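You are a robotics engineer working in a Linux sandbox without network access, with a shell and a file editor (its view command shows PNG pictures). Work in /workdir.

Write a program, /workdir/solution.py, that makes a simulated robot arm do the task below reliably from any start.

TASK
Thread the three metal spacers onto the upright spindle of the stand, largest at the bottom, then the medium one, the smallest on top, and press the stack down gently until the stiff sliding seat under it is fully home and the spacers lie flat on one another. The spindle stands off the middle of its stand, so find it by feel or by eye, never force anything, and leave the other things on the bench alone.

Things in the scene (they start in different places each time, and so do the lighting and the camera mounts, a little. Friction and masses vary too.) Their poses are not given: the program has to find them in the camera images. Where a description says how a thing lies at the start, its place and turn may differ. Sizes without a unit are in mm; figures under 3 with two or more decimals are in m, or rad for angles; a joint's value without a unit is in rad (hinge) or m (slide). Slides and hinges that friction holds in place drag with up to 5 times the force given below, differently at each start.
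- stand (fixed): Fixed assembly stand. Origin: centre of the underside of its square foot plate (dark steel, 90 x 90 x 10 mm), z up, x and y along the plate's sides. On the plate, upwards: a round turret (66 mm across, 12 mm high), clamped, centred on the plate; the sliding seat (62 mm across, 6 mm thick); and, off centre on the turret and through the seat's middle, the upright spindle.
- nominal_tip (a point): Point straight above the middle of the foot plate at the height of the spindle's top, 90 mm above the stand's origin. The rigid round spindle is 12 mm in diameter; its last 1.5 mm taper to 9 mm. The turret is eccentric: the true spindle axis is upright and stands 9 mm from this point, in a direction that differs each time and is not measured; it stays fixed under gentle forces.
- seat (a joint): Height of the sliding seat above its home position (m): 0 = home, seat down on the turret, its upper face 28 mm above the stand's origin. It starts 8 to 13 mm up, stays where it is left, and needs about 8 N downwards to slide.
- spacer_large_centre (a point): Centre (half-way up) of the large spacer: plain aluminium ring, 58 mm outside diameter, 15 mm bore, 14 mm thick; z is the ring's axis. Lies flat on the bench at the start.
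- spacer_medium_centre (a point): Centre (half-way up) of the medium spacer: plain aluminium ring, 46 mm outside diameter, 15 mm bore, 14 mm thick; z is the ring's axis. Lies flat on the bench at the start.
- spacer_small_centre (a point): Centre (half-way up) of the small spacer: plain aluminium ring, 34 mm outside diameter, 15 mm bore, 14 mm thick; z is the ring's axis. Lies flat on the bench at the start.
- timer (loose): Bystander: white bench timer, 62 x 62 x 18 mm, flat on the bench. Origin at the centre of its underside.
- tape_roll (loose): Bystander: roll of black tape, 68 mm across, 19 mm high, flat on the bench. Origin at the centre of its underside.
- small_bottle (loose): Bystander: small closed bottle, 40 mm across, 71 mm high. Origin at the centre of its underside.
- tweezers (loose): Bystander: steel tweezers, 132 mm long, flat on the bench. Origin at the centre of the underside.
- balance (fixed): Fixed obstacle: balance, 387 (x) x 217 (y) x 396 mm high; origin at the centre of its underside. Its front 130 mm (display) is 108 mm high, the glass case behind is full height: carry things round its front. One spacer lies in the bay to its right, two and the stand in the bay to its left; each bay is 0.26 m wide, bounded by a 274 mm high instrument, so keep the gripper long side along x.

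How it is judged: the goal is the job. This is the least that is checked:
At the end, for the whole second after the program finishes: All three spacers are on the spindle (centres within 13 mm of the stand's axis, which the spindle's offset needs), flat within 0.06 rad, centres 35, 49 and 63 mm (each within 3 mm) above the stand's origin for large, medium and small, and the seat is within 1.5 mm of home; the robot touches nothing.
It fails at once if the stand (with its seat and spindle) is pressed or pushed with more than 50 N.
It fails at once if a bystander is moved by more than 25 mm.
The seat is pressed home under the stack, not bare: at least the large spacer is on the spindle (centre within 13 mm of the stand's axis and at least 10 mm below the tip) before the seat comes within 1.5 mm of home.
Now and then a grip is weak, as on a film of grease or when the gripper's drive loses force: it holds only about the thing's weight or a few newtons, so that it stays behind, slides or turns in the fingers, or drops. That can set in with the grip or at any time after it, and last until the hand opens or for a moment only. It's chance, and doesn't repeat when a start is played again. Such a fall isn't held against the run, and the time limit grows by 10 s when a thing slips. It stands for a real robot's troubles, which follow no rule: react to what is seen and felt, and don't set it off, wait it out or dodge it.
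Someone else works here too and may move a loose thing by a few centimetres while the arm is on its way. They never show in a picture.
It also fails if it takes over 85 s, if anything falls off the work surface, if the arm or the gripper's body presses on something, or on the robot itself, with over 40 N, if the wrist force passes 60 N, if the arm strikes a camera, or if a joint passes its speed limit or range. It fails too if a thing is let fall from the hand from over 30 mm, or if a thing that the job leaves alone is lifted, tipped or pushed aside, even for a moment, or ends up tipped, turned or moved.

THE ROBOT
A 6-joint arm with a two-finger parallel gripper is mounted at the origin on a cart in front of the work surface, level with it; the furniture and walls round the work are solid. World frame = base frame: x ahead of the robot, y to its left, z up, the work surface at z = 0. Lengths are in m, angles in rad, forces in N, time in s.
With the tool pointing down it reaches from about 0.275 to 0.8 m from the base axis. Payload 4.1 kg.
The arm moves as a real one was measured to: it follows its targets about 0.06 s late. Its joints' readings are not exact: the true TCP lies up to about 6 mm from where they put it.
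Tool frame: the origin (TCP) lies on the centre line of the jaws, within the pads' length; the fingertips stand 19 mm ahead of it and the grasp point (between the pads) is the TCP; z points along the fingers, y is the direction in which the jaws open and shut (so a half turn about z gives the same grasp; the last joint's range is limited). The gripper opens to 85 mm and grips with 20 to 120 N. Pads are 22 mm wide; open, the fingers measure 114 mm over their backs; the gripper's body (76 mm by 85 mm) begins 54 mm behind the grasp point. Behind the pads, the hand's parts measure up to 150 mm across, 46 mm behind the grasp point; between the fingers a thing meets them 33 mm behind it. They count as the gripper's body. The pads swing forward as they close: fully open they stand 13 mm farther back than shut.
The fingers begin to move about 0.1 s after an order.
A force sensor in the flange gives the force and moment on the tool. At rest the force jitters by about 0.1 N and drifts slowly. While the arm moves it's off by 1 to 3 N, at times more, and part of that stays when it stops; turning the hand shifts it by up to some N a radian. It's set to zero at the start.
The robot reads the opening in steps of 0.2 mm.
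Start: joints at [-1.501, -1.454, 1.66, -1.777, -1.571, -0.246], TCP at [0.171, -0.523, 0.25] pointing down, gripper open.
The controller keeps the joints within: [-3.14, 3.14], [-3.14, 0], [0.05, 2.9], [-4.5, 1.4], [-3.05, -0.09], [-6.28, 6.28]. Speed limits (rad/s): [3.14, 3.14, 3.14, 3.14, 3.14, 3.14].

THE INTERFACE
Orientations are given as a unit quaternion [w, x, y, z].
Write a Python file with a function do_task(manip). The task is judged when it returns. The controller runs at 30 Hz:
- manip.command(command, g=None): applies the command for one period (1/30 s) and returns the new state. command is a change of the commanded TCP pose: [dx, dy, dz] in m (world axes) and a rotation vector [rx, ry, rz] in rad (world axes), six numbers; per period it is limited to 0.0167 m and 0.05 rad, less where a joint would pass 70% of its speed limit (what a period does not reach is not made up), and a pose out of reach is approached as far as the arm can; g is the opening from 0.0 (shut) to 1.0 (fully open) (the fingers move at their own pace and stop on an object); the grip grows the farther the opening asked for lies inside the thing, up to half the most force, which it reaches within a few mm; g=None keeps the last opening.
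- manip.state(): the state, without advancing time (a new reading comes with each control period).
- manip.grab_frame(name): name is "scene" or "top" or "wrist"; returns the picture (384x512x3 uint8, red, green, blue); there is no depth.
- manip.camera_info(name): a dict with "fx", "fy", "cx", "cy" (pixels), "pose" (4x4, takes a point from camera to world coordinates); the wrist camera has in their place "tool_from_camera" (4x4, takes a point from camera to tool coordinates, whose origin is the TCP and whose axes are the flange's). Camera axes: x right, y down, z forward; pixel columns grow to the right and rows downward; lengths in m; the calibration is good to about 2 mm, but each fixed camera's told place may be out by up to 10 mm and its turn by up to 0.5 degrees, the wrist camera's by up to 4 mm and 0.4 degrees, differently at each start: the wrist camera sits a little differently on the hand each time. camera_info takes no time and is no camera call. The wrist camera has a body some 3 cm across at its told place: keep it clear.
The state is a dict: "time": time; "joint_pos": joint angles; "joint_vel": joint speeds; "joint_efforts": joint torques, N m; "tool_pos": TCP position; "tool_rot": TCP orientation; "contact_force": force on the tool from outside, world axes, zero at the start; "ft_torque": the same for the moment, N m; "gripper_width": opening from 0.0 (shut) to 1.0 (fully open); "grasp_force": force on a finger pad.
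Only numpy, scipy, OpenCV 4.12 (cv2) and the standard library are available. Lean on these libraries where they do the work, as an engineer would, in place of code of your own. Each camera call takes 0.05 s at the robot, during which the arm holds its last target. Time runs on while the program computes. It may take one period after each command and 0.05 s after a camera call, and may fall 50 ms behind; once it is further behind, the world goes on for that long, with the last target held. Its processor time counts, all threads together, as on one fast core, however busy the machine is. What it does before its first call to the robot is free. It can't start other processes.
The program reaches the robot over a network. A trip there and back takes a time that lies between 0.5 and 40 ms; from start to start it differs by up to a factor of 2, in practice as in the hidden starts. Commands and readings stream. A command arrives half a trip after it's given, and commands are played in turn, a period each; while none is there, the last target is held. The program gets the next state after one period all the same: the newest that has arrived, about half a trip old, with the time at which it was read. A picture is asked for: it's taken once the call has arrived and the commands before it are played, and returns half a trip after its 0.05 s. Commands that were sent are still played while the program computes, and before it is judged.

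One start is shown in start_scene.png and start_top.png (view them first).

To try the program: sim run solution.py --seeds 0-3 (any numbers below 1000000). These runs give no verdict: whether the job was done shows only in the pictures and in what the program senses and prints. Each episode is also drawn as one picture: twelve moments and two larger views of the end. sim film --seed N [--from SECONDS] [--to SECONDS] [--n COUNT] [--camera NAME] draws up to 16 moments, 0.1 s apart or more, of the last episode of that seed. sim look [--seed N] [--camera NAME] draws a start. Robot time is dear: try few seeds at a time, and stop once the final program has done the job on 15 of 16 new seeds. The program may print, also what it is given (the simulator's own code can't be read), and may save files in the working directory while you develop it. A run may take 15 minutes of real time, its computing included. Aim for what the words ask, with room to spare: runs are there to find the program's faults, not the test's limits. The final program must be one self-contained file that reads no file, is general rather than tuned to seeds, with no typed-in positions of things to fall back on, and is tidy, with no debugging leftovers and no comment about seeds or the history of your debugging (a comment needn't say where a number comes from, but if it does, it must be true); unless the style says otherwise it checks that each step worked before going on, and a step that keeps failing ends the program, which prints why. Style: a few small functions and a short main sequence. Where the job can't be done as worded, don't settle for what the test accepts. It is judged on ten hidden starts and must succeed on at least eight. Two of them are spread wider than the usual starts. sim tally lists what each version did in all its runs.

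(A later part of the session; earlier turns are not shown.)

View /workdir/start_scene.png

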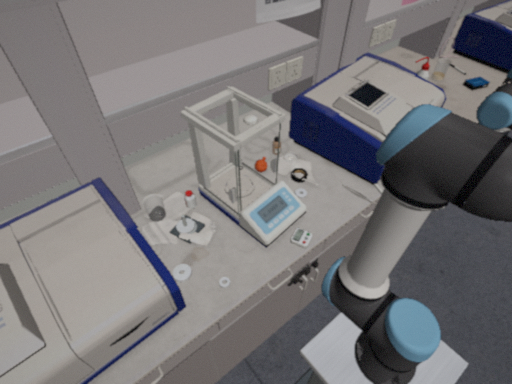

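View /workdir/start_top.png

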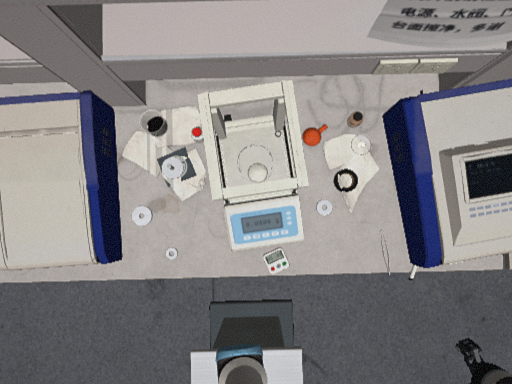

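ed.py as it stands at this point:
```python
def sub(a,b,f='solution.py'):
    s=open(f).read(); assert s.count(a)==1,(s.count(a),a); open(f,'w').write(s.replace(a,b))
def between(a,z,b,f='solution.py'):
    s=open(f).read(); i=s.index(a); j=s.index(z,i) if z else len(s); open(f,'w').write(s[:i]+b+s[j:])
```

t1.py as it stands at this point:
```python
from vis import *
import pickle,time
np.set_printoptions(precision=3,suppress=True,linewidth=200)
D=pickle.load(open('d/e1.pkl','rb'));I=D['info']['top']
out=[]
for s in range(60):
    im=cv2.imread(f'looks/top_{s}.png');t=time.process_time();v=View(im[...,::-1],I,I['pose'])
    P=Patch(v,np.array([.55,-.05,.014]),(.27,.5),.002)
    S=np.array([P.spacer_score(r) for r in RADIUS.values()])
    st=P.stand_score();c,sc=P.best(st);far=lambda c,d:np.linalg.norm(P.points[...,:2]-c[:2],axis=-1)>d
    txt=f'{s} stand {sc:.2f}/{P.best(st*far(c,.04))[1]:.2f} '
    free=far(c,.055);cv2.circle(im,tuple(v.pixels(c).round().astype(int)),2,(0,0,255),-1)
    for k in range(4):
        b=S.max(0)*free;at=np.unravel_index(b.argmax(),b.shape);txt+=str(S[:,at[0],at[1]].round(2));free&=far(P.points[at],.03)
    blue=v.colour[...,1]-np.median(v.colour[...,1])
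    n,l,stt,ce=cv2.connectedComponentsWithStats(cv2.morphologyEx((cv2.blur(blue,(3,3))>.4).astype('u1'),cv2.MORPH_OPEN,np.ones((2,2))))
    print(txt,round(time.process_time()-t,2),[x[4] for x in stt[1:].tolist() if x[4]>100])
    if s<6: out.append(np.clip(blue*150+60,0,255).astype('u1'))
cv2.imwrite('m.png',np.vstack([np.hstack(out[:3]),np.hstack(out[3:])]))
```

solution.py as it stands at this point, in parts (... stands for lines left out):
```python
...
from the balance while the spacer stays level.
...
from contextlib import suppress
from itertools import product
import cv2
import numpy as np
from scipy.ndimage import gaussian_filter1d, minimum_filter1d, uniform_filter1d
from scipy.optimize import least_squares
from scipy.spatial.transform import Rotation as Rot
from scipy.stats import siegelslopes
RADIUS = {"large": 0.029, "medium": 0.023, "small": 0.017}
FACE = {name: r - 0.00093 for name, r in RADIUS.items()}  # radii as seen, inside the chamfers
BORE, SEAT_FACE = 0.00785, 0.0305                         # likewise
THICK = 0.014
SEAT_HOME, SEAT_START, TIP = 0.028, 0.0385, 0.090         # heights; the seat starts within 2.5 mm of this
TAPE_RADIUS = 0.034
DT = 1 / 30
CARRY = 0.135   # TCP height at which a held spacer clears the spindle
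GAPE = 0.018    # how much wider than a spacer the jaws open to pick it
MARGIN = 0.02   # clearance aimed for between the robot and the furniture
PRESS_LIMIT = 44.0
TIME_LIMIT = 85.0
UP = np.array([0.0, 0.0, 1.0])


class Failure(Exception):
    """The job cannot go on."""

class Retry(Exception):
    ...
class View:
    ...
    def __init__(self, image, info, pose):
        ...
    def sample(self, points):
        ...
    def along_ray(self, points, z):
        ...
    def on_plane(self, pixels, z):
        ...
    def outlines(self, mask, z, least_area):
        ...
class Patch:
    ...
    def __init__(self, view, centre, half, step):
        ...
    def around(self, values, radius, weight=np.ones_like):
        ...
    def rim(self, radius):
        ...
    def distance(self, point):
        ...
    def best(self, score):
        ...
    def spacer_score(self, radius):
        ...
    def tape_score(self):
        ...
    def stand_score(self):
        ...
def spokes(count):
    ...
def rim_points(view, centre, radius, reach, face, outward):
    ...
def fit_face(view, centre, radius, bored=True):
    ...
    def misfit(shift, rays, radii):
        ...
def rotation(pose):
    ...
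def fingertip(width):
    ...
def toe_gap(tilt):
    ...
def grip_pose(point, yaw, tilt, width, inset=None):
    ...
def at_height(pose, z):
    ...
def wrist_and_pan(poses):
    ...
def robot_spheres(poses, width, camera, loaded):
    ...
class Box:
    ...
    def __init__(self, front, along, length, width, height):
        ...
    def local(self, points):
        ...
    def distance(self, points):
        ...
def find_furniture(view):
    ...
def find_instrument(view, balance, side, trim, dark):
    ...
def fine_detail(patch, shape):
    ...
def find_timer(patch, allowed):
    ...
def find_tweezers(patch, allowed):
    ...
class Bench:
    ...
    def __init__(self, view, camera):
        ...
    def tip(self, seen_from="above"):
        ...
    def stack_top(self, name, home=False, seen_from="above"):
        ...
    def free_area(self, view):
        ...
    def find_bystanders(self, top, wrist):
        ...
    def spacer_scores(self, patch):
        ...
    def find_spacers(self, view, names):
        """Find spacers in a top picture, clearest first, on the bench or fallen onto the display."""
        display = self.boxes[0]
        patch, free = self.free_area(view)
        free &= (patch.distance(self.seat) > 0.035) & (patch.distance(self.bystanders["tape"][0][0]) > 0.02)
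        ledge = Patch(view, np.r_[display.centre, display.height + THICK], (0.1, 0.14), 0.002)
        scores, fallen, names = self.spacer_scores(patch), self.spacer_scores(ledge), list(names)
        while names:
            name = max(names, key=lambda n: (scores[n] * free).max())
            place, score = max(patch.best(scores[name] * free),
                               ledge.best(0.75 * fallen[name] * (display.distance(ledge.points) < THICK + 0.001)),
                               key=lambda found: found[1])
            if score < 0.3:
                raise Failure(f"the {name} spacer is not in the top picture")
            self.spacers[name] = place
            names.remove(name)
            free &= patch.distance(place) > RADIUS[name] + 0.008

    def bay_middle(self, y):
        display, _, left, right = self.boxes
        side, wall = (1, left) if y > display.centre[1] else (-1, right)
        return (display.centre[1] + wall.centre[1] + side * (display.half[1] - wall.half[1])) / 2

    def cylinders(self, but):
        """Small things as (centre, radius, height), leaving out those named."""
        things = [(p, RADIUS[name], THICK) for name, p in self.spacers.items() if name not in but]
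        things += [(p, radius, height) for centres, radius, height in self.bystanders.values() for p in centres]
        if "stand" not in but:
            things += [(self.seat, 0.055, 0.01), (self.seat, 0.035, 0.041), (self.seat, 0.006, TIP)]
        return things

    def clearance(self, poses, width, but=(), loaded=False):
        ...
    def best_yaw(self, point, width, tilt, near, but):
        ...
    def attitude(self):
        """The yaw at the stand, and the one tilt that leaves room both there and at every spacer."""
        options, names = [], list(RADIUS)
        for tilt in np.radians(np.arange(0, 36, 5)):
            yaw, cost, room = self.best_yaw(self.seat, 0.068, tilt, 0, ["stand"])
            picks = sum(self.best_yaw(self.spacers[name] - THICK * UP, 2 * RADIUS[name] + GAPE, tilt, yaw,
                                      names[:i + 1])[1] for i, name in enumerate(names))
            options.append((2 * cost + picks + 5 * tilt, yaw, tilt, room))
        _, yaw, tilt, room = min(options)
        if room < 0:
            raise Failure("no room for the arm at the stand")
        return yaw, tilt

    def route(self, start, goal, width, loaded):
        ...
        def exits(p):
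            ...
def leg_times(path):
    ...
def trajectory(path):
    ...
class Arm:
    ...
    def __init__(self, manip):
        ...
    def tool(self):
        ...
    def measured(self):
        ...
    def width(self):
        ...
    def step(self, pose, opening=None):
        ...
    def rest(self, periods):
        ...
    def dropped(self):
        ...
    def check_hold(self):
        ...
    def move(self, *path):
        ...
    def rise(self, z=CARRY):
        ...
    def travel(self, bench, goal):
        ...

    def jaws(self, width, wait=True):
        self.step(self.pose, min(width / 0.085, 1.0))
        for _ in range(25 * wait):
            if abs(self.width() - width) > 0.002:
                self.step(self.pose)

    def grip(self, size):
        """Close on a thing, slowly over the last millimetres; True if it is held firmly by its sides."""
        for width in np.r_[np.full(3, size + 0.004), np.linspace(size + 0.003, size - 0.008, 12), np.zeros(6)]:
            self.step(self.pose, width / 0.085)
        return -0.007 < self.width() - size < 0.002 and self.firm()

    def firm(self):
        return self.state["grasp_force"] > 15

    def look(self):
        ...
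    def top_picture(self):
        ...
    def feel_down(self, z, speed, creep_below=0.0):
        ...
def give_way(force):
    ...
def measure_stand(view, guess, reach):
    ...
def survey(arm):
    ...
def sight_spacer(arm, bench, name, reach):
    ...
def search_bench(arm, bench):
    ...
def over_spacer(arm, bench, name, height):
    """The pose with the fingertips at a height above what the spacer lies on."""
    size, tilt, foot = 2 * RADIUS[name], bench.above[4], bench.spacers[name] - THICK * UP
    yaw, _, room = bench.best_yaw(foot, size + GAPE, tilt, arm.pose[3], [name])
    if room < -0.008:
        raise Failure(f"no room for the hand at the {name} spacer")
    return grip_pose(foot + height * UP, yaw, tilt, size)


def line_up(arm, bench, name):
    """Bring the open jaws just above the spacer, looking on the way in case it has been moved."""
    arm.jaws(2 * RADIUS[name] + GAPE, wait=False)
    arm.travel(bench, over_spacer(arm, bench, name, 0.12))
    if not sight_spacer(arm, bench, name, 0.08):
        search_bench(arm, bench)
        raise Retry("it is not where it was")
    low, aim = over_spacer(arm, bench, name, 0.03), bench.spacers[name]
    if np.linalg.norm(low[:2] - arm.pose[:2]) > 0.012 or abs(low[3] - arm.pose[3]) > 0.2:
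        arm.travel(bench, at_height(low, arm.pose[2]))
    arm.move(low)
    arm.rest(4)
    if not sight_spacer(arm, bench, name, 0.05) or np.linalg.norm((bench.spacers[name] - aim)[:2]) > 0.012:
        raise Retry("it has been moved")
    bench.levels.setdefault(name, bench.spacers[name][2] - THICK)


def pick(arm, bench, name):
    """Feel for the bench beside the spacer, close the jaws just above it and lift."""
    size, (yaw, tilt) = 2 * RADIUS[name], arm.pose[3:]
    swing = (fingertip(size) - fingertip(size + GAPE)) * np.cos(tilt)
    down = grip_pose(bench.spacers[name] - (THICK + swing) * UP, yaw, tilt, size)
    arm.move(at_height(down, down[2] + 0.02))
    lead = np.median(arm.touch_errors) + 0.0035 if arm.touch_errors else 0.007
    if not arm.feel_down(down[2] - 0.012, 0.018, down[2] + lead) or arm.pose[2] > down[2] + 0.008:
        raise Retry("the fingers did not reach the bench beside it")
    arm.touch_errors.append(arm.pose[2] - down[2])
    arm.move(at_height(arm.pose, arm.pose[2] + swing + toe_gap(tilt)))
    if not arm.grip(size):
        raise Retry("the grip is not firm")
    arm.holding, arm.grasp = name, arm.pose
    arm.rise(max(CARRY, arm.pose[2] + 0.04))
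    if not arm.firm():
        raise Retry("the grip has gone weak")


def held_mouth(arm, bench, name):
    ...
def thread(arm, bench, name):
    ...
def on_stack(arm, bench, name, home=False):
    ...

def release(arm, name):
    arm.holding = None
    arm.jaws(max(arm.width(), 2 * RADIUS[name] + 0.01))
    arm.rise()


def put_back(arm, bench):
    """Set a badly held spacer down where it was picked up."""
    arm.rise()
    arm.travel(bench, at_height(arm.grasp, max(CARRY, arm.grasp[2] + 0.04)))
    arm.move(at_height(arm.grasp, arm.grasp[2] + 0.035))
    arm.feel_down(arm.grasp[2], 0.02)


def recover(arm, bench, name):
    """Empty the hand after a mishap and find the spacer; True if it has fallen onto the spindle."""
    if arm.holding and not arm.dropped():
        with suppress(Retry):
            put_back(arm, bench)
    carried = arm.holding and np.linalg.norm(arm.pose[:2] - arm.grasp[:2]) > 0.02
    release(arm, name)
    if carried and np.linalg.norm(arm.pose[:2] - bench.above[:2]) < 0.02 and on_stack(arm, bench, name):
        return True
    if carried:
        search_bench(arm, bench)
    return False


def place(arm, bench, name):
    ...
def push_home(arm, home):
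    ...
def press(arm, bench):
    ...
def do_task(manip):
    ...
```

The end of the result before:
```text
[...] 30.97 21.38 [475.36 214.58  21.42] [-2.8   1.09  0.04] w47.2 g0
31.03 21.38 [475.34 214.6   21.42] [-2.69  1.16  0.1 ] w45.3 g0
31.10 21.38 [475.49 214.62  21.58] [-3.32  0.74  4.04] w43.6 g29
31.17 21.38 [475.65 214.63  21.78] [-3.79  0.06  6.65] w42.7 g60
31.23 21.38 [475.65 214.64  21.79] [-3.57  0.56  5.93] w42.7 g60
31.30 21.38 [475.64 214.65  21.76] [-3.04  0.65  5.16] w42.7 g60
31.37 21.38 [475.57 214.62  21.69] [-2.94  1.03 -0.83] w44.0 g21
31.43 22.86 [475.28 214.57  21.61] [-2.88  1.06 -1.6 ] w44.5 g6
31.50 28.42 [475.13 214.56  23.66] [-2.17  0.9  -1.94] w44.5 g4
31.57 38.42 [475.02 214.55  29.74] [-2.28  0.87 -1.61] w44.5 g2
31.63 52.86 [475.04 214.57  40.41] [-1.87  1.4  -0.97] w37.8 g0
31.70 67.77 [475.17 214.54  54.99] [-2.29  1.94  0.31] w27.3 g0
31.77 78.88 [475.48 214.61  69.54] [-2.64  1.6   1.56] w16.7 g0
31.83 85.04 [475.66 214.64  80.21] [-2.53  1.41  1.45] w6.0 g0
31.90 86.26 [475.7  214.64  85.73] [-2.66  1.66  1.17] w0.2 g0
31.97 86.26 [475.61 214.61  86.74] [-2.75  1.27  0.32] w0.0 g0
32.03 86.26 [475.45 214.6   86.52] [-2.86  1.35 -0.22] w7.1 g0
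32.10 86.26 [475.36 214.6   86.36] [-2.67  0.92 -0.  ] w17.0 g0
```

```bash
cd /workdir; python3 - <<'E'
from ed import *
between("    def grip(self","        return -0.007",'''    def grip(self, size):
        """Close slowly on a spacer, never far enough to pinch the spindle; True if it is held firmly."""
        for width in size + np.interp(range(20), [2, 16], [0.004, -0.012]):
            self.step(self.pose, width / 0.085)
''')
E
cat > inj.py <<'E'

_step=Arm.step; _S=dict(n=0,done=set(),bench=None)
_sv=survey
def survey(arm): _S['bench']=_sv(arm); return _S['bench']
def _inj(self,pose,opening=None):
    b=_S['bench']
    if self.holding and not _S['n']:
        key=None
        if MODE=='display' and b.boxes[0].distance(np.r_[pose[:2],0.108])<0.001 and pose[1]>-0.11: key='a'
        if MODE=='spindle' and np.linalg.norm(pose[:2]-b.above[:2])<.01 and pose[2]<CARRY-.008 and self.holding=='large': key='b'
        if MODE=='spindle' and self.holding=='small' and np.linalg.norm(pose[:2]-self.grasp[:2])>.015: key='c'
        if MODE=='near' and self.holding=='medium' and np.linalg.norm(pose[:2]-b.above[:2])<.10: key='d'
        if key and key not in _S['done']: _S['done'].add(key); _S['n']=5; _S['w']=2*RADIUS[self.holding]; opening=(_S['w']+.003)/.085; print('INJECT',key,_t(),pose)
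    elif _S['n']:
        _S['n']-=1
        if not _S['n']: opening=(_S['w']-.012)/.085
    return _step(self,pose,opening)
Arm.step=_inj
E
(cat solution.py tail.py inj.py; echo "MODE='spindle'") > dev.py; sim run dev.py --seeds 3; (cat solution.py tail.py inj.py; echo "MODE='display'") > dev.py; sim run dev.py --seeds 19
```

```text
seed 3: ran (51.09 s, 0.84 s of it while the program computed)
  peaks (forces smoothed over 0.04 s; joint_speed as a share of its limit): {'wrist_N': 17.41, 'joint_speed': 0.51}; upsets: ['spacer_large was moved 25 mm at 1.0 s']
  printed:
    3.4-3.4 attitude 1.0472 0.3491 
    INJECT b 16.2833 [0.6327 0.2058 0.1257 1.0472 0.3491]
    large spacer: it slipped from the hand
    17.6-19.7 on_stack True 
    16.9-19.7 recover True 
    small spacer: the grip is not firm
    38.3-39.2 recover False 
    INJECT c 45.0 [0.5548 0.2842 0.135  1.0472 0.3491]
    small spacer: it slipped from the hand
    48.0-48.0 fit_face [0.6314 0.2049 0.0905] 0.4557 
    45.9-48.0 on_stack False 
    48.0-49.3 search_bench None 
    45.6-49.3 recover False 
    Stopped: no room for the hand at the small spacer
    log 6357
seed 3 drawn, picture: /workdir/pics/film_22_3.png
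1 run
seed 19: ran (23.37 s, 0.78 s of it while the program computed)
  peaks (forces smoothed over 0.04 s; joint_speed as a share of its limit): {'wrist_N': 11.53, 'joint_speed': 0.43}
  printed:
    3.2-3.2 attitude -1.5708 0.0 
    INJECT a 13.85 [ 0.4448 -0.0258  0.1706 -1.5708 -0.    ]
    large spacer: it slipped from the hand
    14.7-15.7 search_bench None 
    14.4-15.7 recover False 
    17.1-17.1 fit_face [0.4259 0.0759 0.0268] 0.6723 
    17.9-17.9 fit_face [0.4261 0.0749 0.0269] 0.4118 
    large spacer: the fingers did not reach the bench beside it
    21.2-22.0 recover False 
    Stopped: no room for the hand at the large spacer
    log 7550
seed 19 drawn, picture: /workdir/pics/film_23_19.png
1 run
```

```bash
cd /workdir; python3 - <<'E'
import pickle,cv2,numpy as np
A=pickle.load(open('d/r6357.pkl','rb'))['shots'];B=pickle.load(open('d/r7550.pkl','rb'))['shots']
w=lambda S:[s[1] for s in S if s[0]=='wrist'];t=lambda S:cv2.resize([s[1] for s in S if s[0]=='top'][-1][110:302,90:346],(512,384))
cv2.imwrite('m.png',np.vstack([np.hstack([w(A)[-1],t(A)]),np.hstack([w(B)[-2],t(B)])])[...,::-1])
E
```

View /workdir/m.png

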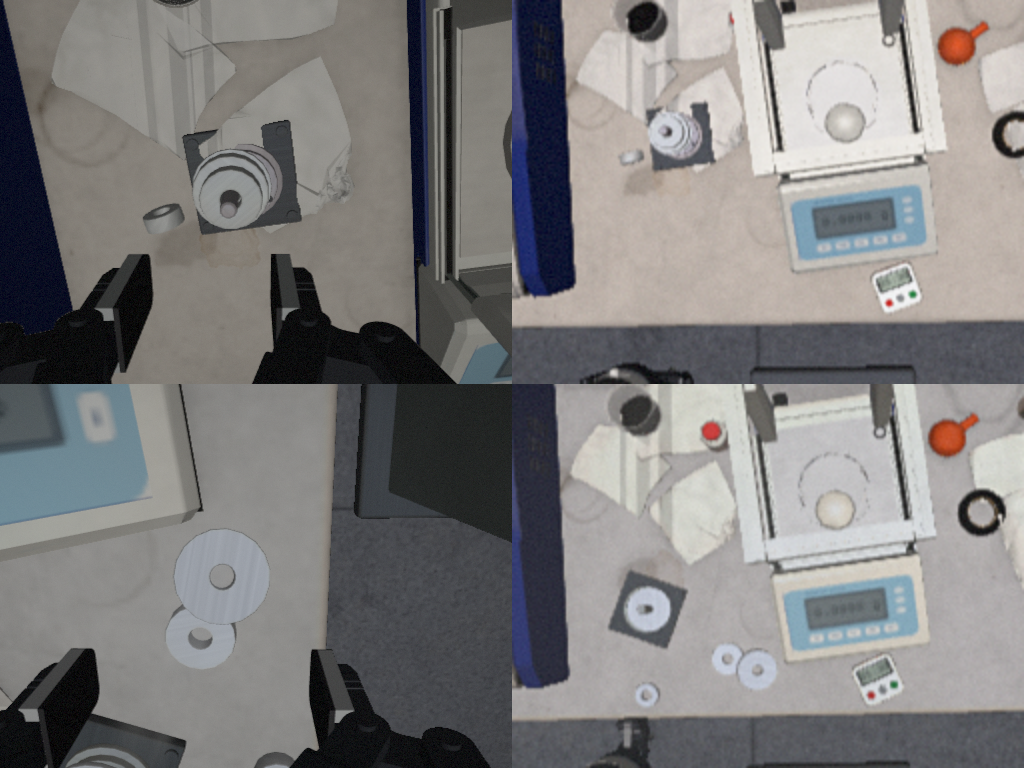

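```bash
cd /workdir; python3 - <<'E'
from ed import *
sub("for tilt in np.radians(np.arange(0, 36, 5)):","for tilt in TILTS:")
sub("PRESS_LIMIT = 44.0\n","TILTS = np.radians(np.arange(0, 36, 5))\nPRESS_LIMIT = 44.0\n")
sub("    def cylinders(self",'''    def lies_flat(self, name):
        """Whether a spacer's face is at the height of one that lies flat on the bench."""
        return not self.levels or self.spacers[name][2] - THICK < np.median(list(self.levels.values())) + 0.0045

    def clear_spot(self, y, name):
        """The place near the middle of a bay that is farthest from all other things."""
        spots = [np.array([self.boxes[0].front[0] + dx, self.bay_middle(y) + dy, THICK])
                 for dx, dy in product((-0.02, 0.02, 0.06, 0.1), (-0.035, 0, 0.035))]
        return max(spots, key=lambda s: min(np.linalg.norm(s[:2] - p[:2]) - r for p, r, _ in self.cylinders([name])))

    def cylinders(self''')
between("    size, tilt, foot = 2 * RADIUS[name], bench.above[4]","    if room < -0.008",'''    size, tilt, foot = 2 * RADIUS[name], bench.above[4], bench.spacers[name] - THICK * UP

    def choice(lean):
        return bench.best_yaw(foot, size + GAPE, lean, arm.pose[3], [name])

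    yaw, _, room = choice(tilt)
    if room < 0.002:
        tilt = max(TILTS, key=lambda lean: min(choice(lean)[2], MARGIN) + 0.004 * (lean == bench.above[4]))
        yaw, _, room = choice(tilt)
''')
sub("abs(low[3] - arm.pose[3]) > 0.2","abs(low - arm.pose)[3:].max() > 0.05")
sub("    bench.levels.setdefault(name, bench.spacers[name][2] - THICK)\n","")
sub("down[2] - 0.012, 0.018","down[2] - 0.025, 0.018")
sub("    arm.touch_errors.append(arm.pose[2] - down[2])\n","""    usable = bench.lies_flat(name) and np.isclose(tilt, bench.above[4])
    if usable:
        bench.levels[name] = bench.spacers[name][2] - THICK
        arm.touch_errors.append(arm.pose[2] - down[2])
""")
sub('''gone weak")
''','''gone weak")
    if not usable:
        raise Retry("it lay awkwardly and needs a fresh grip")
''')
between("def put_back","def recover",'''def set_down(arm, bench, name):
    """Lower a badly held spacer onto a clear part of the bench."""
    size, tilt, spot = 2 * RADIUS[name], arm.grasp[4], bench.clear_spot(arm.pose[1], name)
    yaw = bench.best_yaw(spot - THICK * UP, size + GAPE, tilt, arm.pose[3], [name])[0]
    down = grip_pose(spot - THICK * UP, yaw, tilt, size)
    arm.rise()
    arm.travel(bench, at_height(down, CARRY))
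    bench.spacers[name], arm.grasp = spot, down
    arm.move(at_height(down, down[2] + 0.038))
    arm.feel_down(down[2] - 0.008, 0.02, down[2] + 0.012)


''')
sub("put_back(arm, bench)","set_down(arm, bench, name)")
E
sed 's/            if score < 0.3:/            SC.append(score)\n            if score < 0.3:/' solution.py > s2.py; echo "SC=[]" >> s2.py
python3 - <<'E'
from s2 import *
import pickle
D=pickle.load(open('d/r6357.pkl','rb'));I=D['info']['top'];T=[s[1] for s in D['shots'] if s[0]=='top']
def mk(im):
    v=View(im,I,I['pose']);b=Bench(v,np.zeros(3));b.find_bystanders(v,v);return b,v
b,v=mk(T[0]);b.find_spacers(View(T[-1],I,I['pose']),['small']);print(SC,b.spacers);SC.clear()
for s in [*range(60),*range(300,380)]:
    b,v=mk(cv2.imread(f'looks/top_{s}.png')[...,::-1]);b.find_spacers(v,RADIUS)
print(np.sort(SC)[:10])
E
(cat solution.py tail.py inj.py; echo "MODE='display'") > dev.py; sim run dev.py --seeds 19;  cat solution.py tail.py > dev.py; sim run dev.py --seeds 362,358
```

```text
[np.float32(0.49799842)] {'small': array([ 0.39000075, -0.11334661,  0.014     ])}
[0.61611223 0.6453837  0.653107   0.66175497 0.66570467 0.6955993
 0.7164846  0.71794116 0.72214556 0.72780836]
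seed 19: ran (75.04 s, 0.88 s of it while the program computed)
  peaks (forces smoothed over 0.04 s; joint_speed as a share of its limit): {'wrist_N': 18.64, 'joint_speed': 0.5}
  printed:
    3.2-3.2 attitude -1.5708 0.0 
    INJECT a 13.7583 [ 0.4448 -0.0258  0.1706 -1.5708  0.    ]
    large spacer: it slipped from the hand
    14.6-15.6 search_bench None 
    14.4-15.6 recover False 
    18.8-18.8 fit_face [0.4268 0.0784 0.0211] 0.5882 
    large spacer: it lay awkwardly and needs a fresh grip
    23.6-31.0 recover False 
    68.5-71.4 push_home 0.0897 18.2044 
    Seat pressed to its stop with 18 N, +0.2 mm from the expected height
    73.7-73.7 fit_face [0.5182 0.2279 0.0822] 0.6456 
    71.9-73.7 on_stack True 
    Done
    log 7550
seed 19 drawn, picture: /workdir/pics/film_24_19.png
1 run
seed 362: ran (60.53 s, 0.65 s of it while the program computed)
  peaks (forces smoothed over 0.04 s; joint_speed as a share of its limit): {'wrist_N': 17.46, 'joint_speed': 0.54}; upsets: ['spacer_large was moved 17 mm at 4.9 s']
  printed:
    3.6-3.6 attitude -0.3491 0.6109 
    33.9-33.9 fit_face [0.6957 0.1367 0.1322] 0.697 
    53.8-56.4 push_home 0.09 17.9915 
    Seat pressed to its stop with 18 N, -0.6 mm from the expected height
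    59.2-59.2 fit_face [0.6984 0.1395 0.0805] 0.6329 
    56.9-59.2 on_stack True 
    Done
    log 6193
seed 358: ran (60.43 s, 0.68 s of it while the program computed)
  peaks (forces smoothed over 0.04 s; joint_speed as a share of its limit): {'wrist_N': 17.03, 'joint_speed': 0.53}; upsets: ['spacer_large was moved 29 mm at 10.2 s']
  printed:
    3.5-3.5 fit_face [0.6596 0.2209 0.0433] 0.6832 
    3.5-3.5 attitude -1.5708 0.3491 
    53.6-56.0 push_home 0.0912 17.0261 
    Seat pressed to its stop with 17 N, +0.3 mm from the expected height
    56.5-59.1 on_stack True 
    Done
    log 7058
seed 358 drawn, picture: /workdir/pics/film_26_358.png
seed 362 drawn, picture: /workdir/pics/film_26_362.png
2 run
```

```bash
cd /workdir; python3 - <<'E'
from ed import *
sub("            if score < 0.3:\n                raise Failure(f\"the {name} spacer is not in the top picture\")","            if score < 0.53:\n                raise Failure(f\"the top picture does not show the {name} spacer lying flat within reach\")")
E
cat > t7.py <<'E'
from solution import *
import pickle,glob,types
from multiprocessing import Pool
cv2.setNumThreads(1)
np.set_printoptions(precision=3,suppress=True,linewidth=220)
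Bs=[]
for f in sorted(glob.glob('d/r*.pkl')):
    D=pickle.load(open(f,'rb'));I=D['info']['top'];K=D['info']['wrist'];j,rot,eye,g,r,res=D['fits'][0];T=np.eye(4);T[:3,:3]=rot;T[:3,3]=eye;w=View(D['shots'][j][1],K,T)
    cam=K['tool_from_camera'][:3,3];P=I['pose'].copy();b=Bench(View(D['shots'][0][1],I,P),cam);P[:2,3]+=res[0][:2]-b.seat[:2];v=View(D['shots'][0][1],I,P);b=Bench(v,cam);b.find_bystanders(v,w);b.find_spacers(v,RADIUS)
    print(f,b.boxes[0].front,np.array(b.bystanders['bottle'][0]),np.percentile(w.colour[...,1],.1).round(1));Bs.append(b)
def one(s):
    import copy;g=np.random.default_rng(s);b=copy.deepcopy(Bs[s%len(Bs)]);b.spacers={}
    while 1:
        b.seat=np.r_[g.uniform(.48,.71),g.uniform(.11,.32),.0385]
        if min(B.distance(b.seat) for B in b.boxes)>.055 and all(np.linalg.norm(b.seat[:2]-p[:2])>r+.06 for p,r,h in b.cylinders(['stand'])): break
    for n,side in zip(g.permutation(list(RADIUS)),(1,1,-1)):
        while 1:
            p=np.r_[g.uniform(.38,.61),g.uniform(.08,.35) if side>0 else g.uniform(-.42,-.14),.014]
            if min(B.distance(p) for B in b.boxes)>RADIUS[n]+.012 and all(np.linalg.norm(p[:2]-q[:2])>r+RADIUS[n]+.012 for q,r,h in b.cylinders([])): break
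        b.spacers[str(n)]=p
    b.lookout=np.r_[b.seat[0]+.02,b.bay_middle(b.seat[1]),.23,0,0];st='start'
    try:
        b.route(np.r_[.171,-.523,.25,-1.255,0],b.lookout,.085,False);st='att';b.above=at_height(grip_pose(b.seat,*b.attitude(),.046),CARRY)
        st='above';b.route(b.lookout,b.above,.085,False)
        for n in RADIUS:
            st='over '+n;o=over_spacer(types.SimpleNamespace(pose=b.above),b,n,.12)
            if o[4]!=b.above[4]: print(s,'regrip')
            st='to '+n;b.route(b.above,o,.068,False);st='from '+n;b.route(at_height(o,CARRY),b.above,2*RADIUS[n]-.003,True)
            st='park';b.route(o,np.r_[b.boxes[0].front[0]-.13,b.bay_middle(o[1]),.17,o[3],0],.068,False);del b.spacers[n]
        st='end';b.route(b.above,b.lookout,.019,False)
    except Failure as e: print(s,st,e,b.seat,b.above,b.spacers)
Pool(4).map(one,range(400))
E
OMP_NUM_THREADS=1 python3 t7.py; wc -l solution.py; sed -n '/^# -* moving/,$p' solution.py
```

```text
d/r0.pkl [ 0.438 -0.066] [] -0.5
d/r1.pkl [ 0.444 -0.062] [[0.769 0.108]] -1.9
d/r2.pkl [ 0.446 -0.068] [] -0.5
d/r3.pkl [ 0.445 -0.069] [] -0.5
d/r4.pkl [ 0.444 -0.062] [[0.769 0.108]] -1.9
d/r5836.pkl [ 0.444 -0.069] [] -0.6
d/r5910.pkl [ 0.442 -0.071] [] -0.5
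d/r6193.pkl [ 0.446 -0.072] [[0.83  0.082]] -2.2
d/r6273.pkl [ 0.445 -0.069] [[0.762 0.141]] -2.3
d/r6357.pkl [ 0.445 -0.067] [] -0.5
d/r6529.pkl [ 0.443 -0.068] [] -0.5
d/r6586.pkl [ 0.444 -0.066] [] -0.3
d/r6858.pkl [ 0.446 -0.065] [] -0.5
d/r7005.pkl [ 0.441 -0.066] [] -0.4
d/r7058.pkl [ 0.444 -0.064] [] -0.6
d/r7550.pkl [ 0.447 -0.066] [] -0.5
d/r9062.pkl [ 0.444 -0.068] [[0.795 0.156]] -2.2
330 regrip
820 solution.py
# ---------------------------------------------------------------- moving

def leg_times(path):
    legs = np.diff(path, axis=0)
    return np.linalg.norm(legs / [0.42, 0.42, 0.3, 1.4, 0.9], axis=1) + 1e-6


def trajectory(path):
    """One pose per period along the path, with the start, the corners and the stop smoothed."""
    times = np.r_[0, np.cumsum(leg_times(path))]
    ticks = np.arange(-5 * DT, times[-1] + 6 * DT, DT)
    poses = np.array([np.interp(ticks, times, column) for column in path.T]).T
    return uniform_filter1d(uniform_filter1d(poses, 9, axis=0, mode="nearest"), 3, axis=0, mode="nearest")[1:]


class Arm:
    """The robot, with a record of the commanded pose."""

    def __init__(self, manip):
        self.manip, self.state = manip, manip.state()
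        self.wrist = manip.camera_info("wrist")
        self.top = manip.camera_info("top")
        self.top_pose = np.array(self.top["pose"])
        self.pose = self.measured()
        self.holding, self.grasp = None, None  # the spacer in the hand, and the pose it was gripped at
        self.camera_shift = 0.0                # how far off the jaws' middle the camera sees a held spacer
        self.touch_errors = []                 # how much higher the bench was felt than seen

    def tool(self):
        frame = np.eye(4)
        frame[:3, :3] = Rot.from_quat(np.roll(self.state["tool_rot"], -1)).as_matrix()
        frame[:3, 3] = self.state["tool_pos"]
        return frame

    def measured(self):
        x = self.tool()[:3, 0]
        return np.r_[self.state["tool_pos"], np.arctan2(x[1], x[0]), np.arcsin(x[2])]

    def width(self):
        return 0.085 * self.state["gripper_width"]

    def step(self, pose, opening=None):
        """Command a pose for one period and return the force on the tool."""
        turn = (rotation(pose) * rotation(self.pose).inv()).as_rotvec()
        self.state = self.manip.command(np.r_[pose[:3] - self.pose[:3], turn], opening)
        self.pose = np.array(pose)
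        return np.array(self.state["contact_force"])

    def rest(self, periods):
        """Stand still and return the force at the end."""
        return np.mean([self.step(self.pose) for _ in range(periods)][-3:], axis=0)

    def dropped(self):
        return self.holding is not None and self.width() < 2 * RADIUS[self.holding] - 0.008

    def check_hold(self):
        if self.dropped():
            raise Retry("it slipped from the hand")

    def move(self, *path):
        """Follow a path of poses; brake along it if the spacer leaves the hand."""
        poses = trajectory(np.array([self.pose, *path]))
        pan = wrist_and_pan(poses)[1]
        joint_rate = abs(np.diff([pan, poses[:, 3] - pan])).max() / DT
        index, pace = 0.0, 1 / max(1, joint_rate / 1.8)
        while index < len(poses) and pace > 0:
            self.step(np.array([np.interp(index, range(len(poses)), column) for column in poses.T]))
            pace -= 0.125 * self.dropped()
            index += pace
        self.check_hold()

    def rise(self, z=CARRY):
        if self.pose[2] < z - 0.001:
            self.move(at_height(self.pose, z))

    def travel(self, bench, goal):
        self.move(*bench.route(self.pose, goal, self.width(), self.holding is not None))
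        self.rest(4)
        if abs(self.measured() - goal).max() > 0.004:
            self.rest(4)
            self.pose = self.measured()
            self.move(goal)
            self.rest(4)

    def jaws(self, width, wait=True):
        self.step(self.pose, min(width / 0.085, 1.0))
        for _ in range(25 * wait):
            if abs(self.width() - width) > 0.002:
                self.step(self.pose)

    def grip(self, size):
        """Close slowly on a spacer, never far enough to pinch the spindle; True if it is held firmly."""
        for width in size + np.interp(range(20), [2, 16], [0.004, -0.012]):
            self.step(self.pose, width / 0.085)
        return -0.007 < self.width() - size < 0.002 and self.firm()

    def firm(self):
        return self.state["grasp_force"] > 15

    def look(self):
        image = self.manip.grab_frame("wrist")
        self.step(self.pose)
        return View(image, self.wrist, self.tool() @ self.wrist["tool_from_camera"])

    def top_picture(self):
        return np.mean([self.manip.grab_frame("top") for _ in range(3)], axis=0)

    def feel_down(self, z, speed, creep_below=0.0):
        """Go down to z, giving way to side forces; stop and return True on meeting something."""
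        zero = self.rest(5)
        force, pace = np.zeros(3), 0.0
        while self.pose[2] > z and not self.dropped():
            wanted = speed if self.pose[2] > creep_below else 0.008
            pace += np.clip(wanted - pace, -0.008, 0.008)
            force = 0.4 * force + 0.6 * (self.step(self.pose + np.r_[give_way(force), -pace * DT, 0, 0]) - zero)
            if force[2] > 2.2 + 100 * pace:  # the sensor is noisier at speed
                self.step(at_height(self.pose, self.measured()[2]))
                return True
        return False


def give_way(force):
    """The sideways step that eases a side force."""
    return np.clip(2e-5 * (force[:2] - np.clip(force[:2], -2.5, 2.5)), -0.0002, 0.0002)


# ---------------------------------------------------------------- the job

def measure_stand(view, guess, reach):
    """The middle of the seat, and a point on the line of sight to the middle of the spindle's top."""
    patch = Patch(view, guess, reach + 0.04, 0.001)
    seat, seat_score = patch.best(patch.rim(SEAT_FACE) * (patch.distance(guess) < reach))
    fitted, share = fit_face(view, seat, SEAT_FACE, bored=False)
    seat = fitted if share > 0.8 else seat  # from some sides the turret's rim merges with the seat's
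    top, shoulder = (Patch(view, seat + (TIP - SEAT_START - taper) * UP, 0.016, 0.0003) for taper in (0, 0.0015))
    score = (top.rim(0.0045) + shoulder.rim(0.006)) / 2 * (top.distance(seat) < 0.007)
    if seat_score < 0.5 or score.max() < 0.2:
        raise Failure("the wrist camera cannot make out the seat and the spindle")
    return seat, top.points[score > 0.92 * score.max()].mean(0)


def survey(arm):
    """Map the bench, align the map with the arm by the stand, and measure the seat from close by."""
    image, camera = arm.top_picture(), arm.wrist["tool_from_camera"][:3, 3]
    bench = Bench(View(image, arm.top, arm.top_pose), camera)
    arm.travel(bench, bench.lookout)
    wrist = arm.look()
    seat, far_tip = measure_stand(wrist, bench.seat, 0.04)
    arm.top_pose[:2, 3] += seat[:2] - bench.seat[:2]
    top = View(image, arm.top, arm.top_pose)
    bench = Bench(top, camera)
    bench.find_bystanders(top, wrist)
    bench.find_spacers(top, RADIUS)
    bench.above = at_height(grip_pose(seat, *bench.attitude(), 0.046), CARRY)
    arm.jaws(0.068, wait=False)
    arm.travel(bench, bench.above)
    close = arm.look()
    bench.seat, tip = measure_stand(close, seat, 0.015)
    bench.sightings = {"lookout": (wrist, far_tip), "above": (close, tip)}
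    return bench


def sight_spacer(arm, bench, name, reach):
    """Update the spacer's place, and its neighbours', from a wrist picture; False if it is not seen."""
    view, guess = arm.look(), bench.spacers[name]
    patch = Patch(view, guess, reach + 0.05, 0.0012)
    off_spindle = patch.distance(bench.seat) > 0.03
    centre, score = patch.best(patch.spacer_score(FACE[name]) * (patch.distance(guess) < reach) * off_spindle)
    centre, share = fit_face(view, centre, FACE[name])
    if score < 0.35 or share < 0.4 or not -0.015 < centre[2] - guess[2] < 0.035:
        return False
    bench.spacers[name] = centre
    for other in set(bench.spacers) - {name}:
        place, score = patch.best(patch.spacer_score(FACE[other]) * (patch.distance(centre) > 0.03) * off_spindle)
        if score > 0.7:
            bench.spacers[other] = place
    place, score = patch.best(patch.tape_score())
    if score > 0.7:
        bench.bystanders["tape"][0][0] = place
    return True


def search_bench(arm, bench):
    """Draw the arm back out of the top camera's way and find the loose spacers anew."""
    arm.travel(bench, np.r_[bench.boxes[0].front[0] - 0.13, bench.bay_middle(arm.pose[1]), 0.17, arm.pose[3], 0])
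    bench.find_spacers(View(arm.top_picture(), arm.top, arm.top_pose), bench.spacers)


def over_spacer(arm, bench, name, height):
    """The pose with the fingertips at a height above what the spacer lies on."""
    size, tilt, foot = 2 * RADIUS[name], bench.above[4], bench.spacers[name] - THICK * UP

    def choice(lean):
        return bench.best_yaw(foot, size + GAPE, lean, arm.pose[3], [name])

    yaw, _, room = choice(tilt)
    if room < 0.002:
        tilt = max(TILTS, key=lambda lean: min(choice(lean)[2], MARGIN) + 0.004 * (lean == bench.above[4]))
        yaw, _, room = choice(tilt)
    if room < -0.008:
        raise Failure(f"no room for the hand at the {name} spacer")
    return grip_pose(foot + height * UP, yaw, tilt, size)


def line_up(arm, bench, name):
    """Bring the open jaws just above the spacer, looking on the way in case it has been moved."""
    arm.jaws(2 * RADIUS[name] + GAPE, wait=False)
    arm.travel(bench, over_spacer(arm, bench, name, 0.12))
    if not sight_spacer(arm, bench, name, 0.08):
        search_bench(arm, bench)
        raise Retry("it is not where it was")
    low, aim = over_spacer(arm, bench, name, 0.03), bench.spacers[name]
    if np.linalg.norm(low[:2] - arm.pose[:2]) > 0.012 or abs(low - arm.pose)[3:].max() > 0.05:
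        arm.travel(bench, at_height(low, arm.pose[2]))
    arm.move(low)
    arm.rest(4)
    if not sight_spacer(arm, bench, name, 0.05) or np.linalg.norm((bench.spacers[name] - aim)[:2]) > 0.012:
        raise Retry("it has been moved")


def pick(arm, bench, name):
    """Feel for the bench beside the spacer, close the jaws just above it and lift."""
    size, (yaw, tilt) = 2 * RADIUS[name], arm.pose[3:]
    swing = (fingertip(size) - fingertip(size + GAPE)) * np.cos(tilt)
    down = grip_pose(bench.spacers[name] - (THICK + swing) * UP, yaw, tilt, size)
    arm.move(at_height(down, down[2] + 0.02))
    lead = np.median(arm.touch_errors) + 0.0035 if arm.touch_errors else 0.007
    if not arm.feel_down(down[2] - 0.025, 0.018, down[2] + lead) or arm.pose[2] > down[2] + 0.008:
        raise Retry("the fingers did not reach the bench beside it")
    usable = bench.lies_flat(name) and np.isclose(tilt, bench.above[4])
    if usable:
        bench.levels[name] = bench.spacers[name][2] - THICK
        arm.touch_errors.append(arm.pose[2] - down[2])
    arm.move(at_height(arm.pose, arm.pose[2] + swing + toe_gap(tilt)))
    if not arm.grip(size):
        raise Retry("the grip is not firm")
    arm.holding, arm.grasp = name, arm.pose
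    arm.rise(max(CARRY, arm.pose[2] + 0.04))
    if not arm.firm():
        raise Retry("the grip has gone weak")
    if not usable:
        raise Retry("it lay awkwardly and needs a fresh grip")


def held_mouth(arm, bench, name):
    """Where the lower mouth of the held spacer's bore is, relative to the TCP."""
    view, tcp = arm.look(), arm.measured()[:3]
    arm.check_hold()
    guess = tcp + (rotation(arm.pose) * rotation(arm.grasp).inv()).apply(bench.spacers[name] - arm.grasp[:3])
    patch = Patch(view, guess, 0.05, 0.001)
    centre, _ = patch.best((patch.rim(FACE[name]) + patch.rim(BORE)) * (patch.distance(guess) < 0.015))
    centre, share = fit_face(view, centre, FACE[name])
    if share < 0.55:
        raise Retry("it has turned in the fingers")
    arm.camera_shift = rotation(arm.pose).inv().apply(centre - tcp)[1]
    return centre - THICK * UP - tcp


def thread(arm, bench, name):
    """Carry the spacer to the spindle, get its bore over the tip and slide it down onto the stack."""
    arm.travel(bench, bench.above)
    tip, tilt = bench.tip(), bench.above[4]
    for nudge in [0, *(0.0035 * np.exp(1j * np.radians([0, 180, 60, 240, 120, 300]) + 1j * bench.above[3]))]:
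        mouth = held_mouth(arm, bench, name)
        entry = np.r_[tip - mouth + [nudge.real, nudge.imag, 0], bench.above[3:]]
        arm.move(at_height(entry, entry[2] + 0.006))
        if not arm.feel_down(entry[2] - 0.008, 0.013):
            break
        print(f"{name} spacer: it met the spindle's tip")
        arm.rise(entry[2] + 0.008)
        arm.rest(4)
    else:
        raise Retry("its bore does not find the spindle")
    arm.rest(3)
    if held_mouth(arm, bench, name)[2] > mouth[2] + 0.0045:
        raise Retry("the spindle has pushed it up in the fingers")
    landing = bench.stack_top(name)[2] - THICK - mouth[2]
    # The spindle must not reach the palm, so the large spacer may slide its last few mm by itself.
    lowest = entry[2] + 0.0035 - toe_gap(tilt) - (fingertip(2 * RADIUS[name]) + 0.033) / np.cos(tilt)
    if arm.feel_down(max(landing - 0.008, lowest), 0.03, landing + 0.0045) and arm.pose[2] > landing + 0.007:
        raise Retry("it jams on the spindle")


def on_stack(arm, bench, name, home=False):
    """Look at the stack aslant: is the spacer on the spindle at its height?"""
    arm.travel(bench, bench.lookout)
    view = arm.look()
    expected = bench.stack_top(name, home, "lookout")
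    patch = Patch(view, expected, 0.04, 0.0007)
    centre, _ = patch.best(patch.rim(FACE[name]) * (patch.distance(expected) < 0.003))
    centre, share = fit_face(view, centre, FACE[name])
    aside = np.linalg.norm(view.along_ray(centre, expected[2]) - expected)
    return share > 0.4 and aside < 0.003 and abs(centre[2] - expected[2]) < 0.02


def release(arm, name):
    arm.holding = None
    arm.jaws(max(arm.width(), 2 * RADIUS[name] + 0.01))
    arm.rise()


def set_down(arm, bench, name):
    """Lower a badly held spacer onto a clear part of the bench."""
    size, tilt, spot = 2 * RADIUS[name], arm.grasp[4], bench.clear_spot(arm.pose[1], name)
    yaw = bench.best_yaw(spot - THICK * UP, size + GAPE, tilt, arm.pose[3], [name])[0]
    down = grip_pose(spot - THICK * UP, yaw, tilt, size)
    arm.rise()
    arm.travel(bench, at_height(down, CARRY))
    bench.spacers[name], arm.grasp = spot, down
    arm.move(at_height(down, down[2] + 0.038))
    arm.feel_down(down[2] - 0.008, 0.02, down[2] + 0.012)


def recover(arm, bench, name):
    """Empty the hand after a mishap and find the spacer; True if it has fallen onto the spindle."""
    if arm.holding and not arm.dropped():
        with suppress(Retry):
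            set_down(arm, bench, name)
    carried = arm.holding and np.linalg.norm(arm.pose[:2] - arm.grasp[:2]) > 0.02
    release(arm, name)
    if carried and np.linalg.norm(arm.pose[:2] - bench.above[:2]) < 0.02 and on_stack(arm, bench, name):
        return True
    if carried:
        search_bench(arm, bench)
    return False


def place(arm, bench, name):
    """Get one spacer onto the spindle, starting over when it slips, turns or has been moved."""
    for _ in range(5):
        try:
            line_up(arm, bench, name)
            pick(arm, bench, name)
            thread(arm, bench, name)
            release(arm, name)
            break
        except Retry as trouble:
            print(f"{name} spacer: {trouble}")
            if recover(arm, bench, name):
                break
    else:
        raise Failure(f"the {name} spacer could not be threaded")
    del bench.spacers[name]


def push_home(arm, home):
    """Push down until, near the home height, the force climbs well above the seat's drag."""
    zero = arm.rest(5)
    force, heights, loads = np.zeros(3), [arm.measured()[2]], [0.0]
    while loads[-1] < PRESS_LIMIT and heights[-1] > home - 0.006 and len(loads) < 450:
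        speed = np.clip(0.0003 * (PRESS_LIMIT + 1 - loads[-1]), 0.0008, 0.005)
        force = arm.step(arm.pose + np.r_[give_way(force), -speed * DT, 0, 0]) - zero
        heights.append(arm.measured()[2])
        loads.append(np.linalg.norm(force))
        drag = np.array(loads)[np.array(heights) > heights[-1] + 0.001].max(initial=0)
        if heights[-1] < home + 0.002 and loads[-1] > drag + 7:
            break
    return heights[-1], loads[-1]


def press(arm, bench):
    """Press the stack home with the fingertips on the small spacer, either side of the spindle."""
    yaw, tilt = bench.above[3:]
    top = bench.stack_top("small")
    pose = grip_pose(top, yaw, tilt, 0.019, inset=0.011 if tilt == 0 else 0.0)
    pose[:3] += rotation(pose).apply([0, -arm.camera_shift, 0]) + np.median(arm.touch_errors) * UP
    home = pose[2] + bench.stack_top("small", home=True)[2] - top[2]
    arm.jaws(0.019)
    arm.move(at_height(pose, CARRY - 0.005), at_height(pose, pose[2] + 0.02))
    if not arm.feel_down(home - 0.004, 0.018, pose[2] + 0.0045) or arm.pose[2] > pose[2] + 0.006:
        raise Failure("the fingertips did not find the top of the stack")
    arm.move(at_height(arm.pose, arm.pose[2] + 0.0005))
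    stop, load = push_home(arm, home)
    arm.rise()
    if abs(stop - home) > 0.004:
        raise Failure(f"the press ended {1000 * (stop - home):+.1f} mm from home at {load:.0f} N")
    print(f"Seat pressed to its stop with {load:.0f} N, {1000 * (stop - home):+.1f} mm from the expected height")


def do_task(manip):
    cv2.setNumThreads(1)
    arm = Arm(manip)
    try:
        bench = survey(arm)
        for name in RADIUS:
            place(arm, bench, name)
        press(arm, bench)
        if arm.state["time"] > TIME_LIMIT - 5:
            print("Done, with no time left for a last look at the stack")
        elif on_stack(arm, bench, "small", home=True):
            print("Done")
        else:
            raise Failure("the pressed stack does not look right")
    except Failure as reason:
        print(f"Stopped: {reason}")
```

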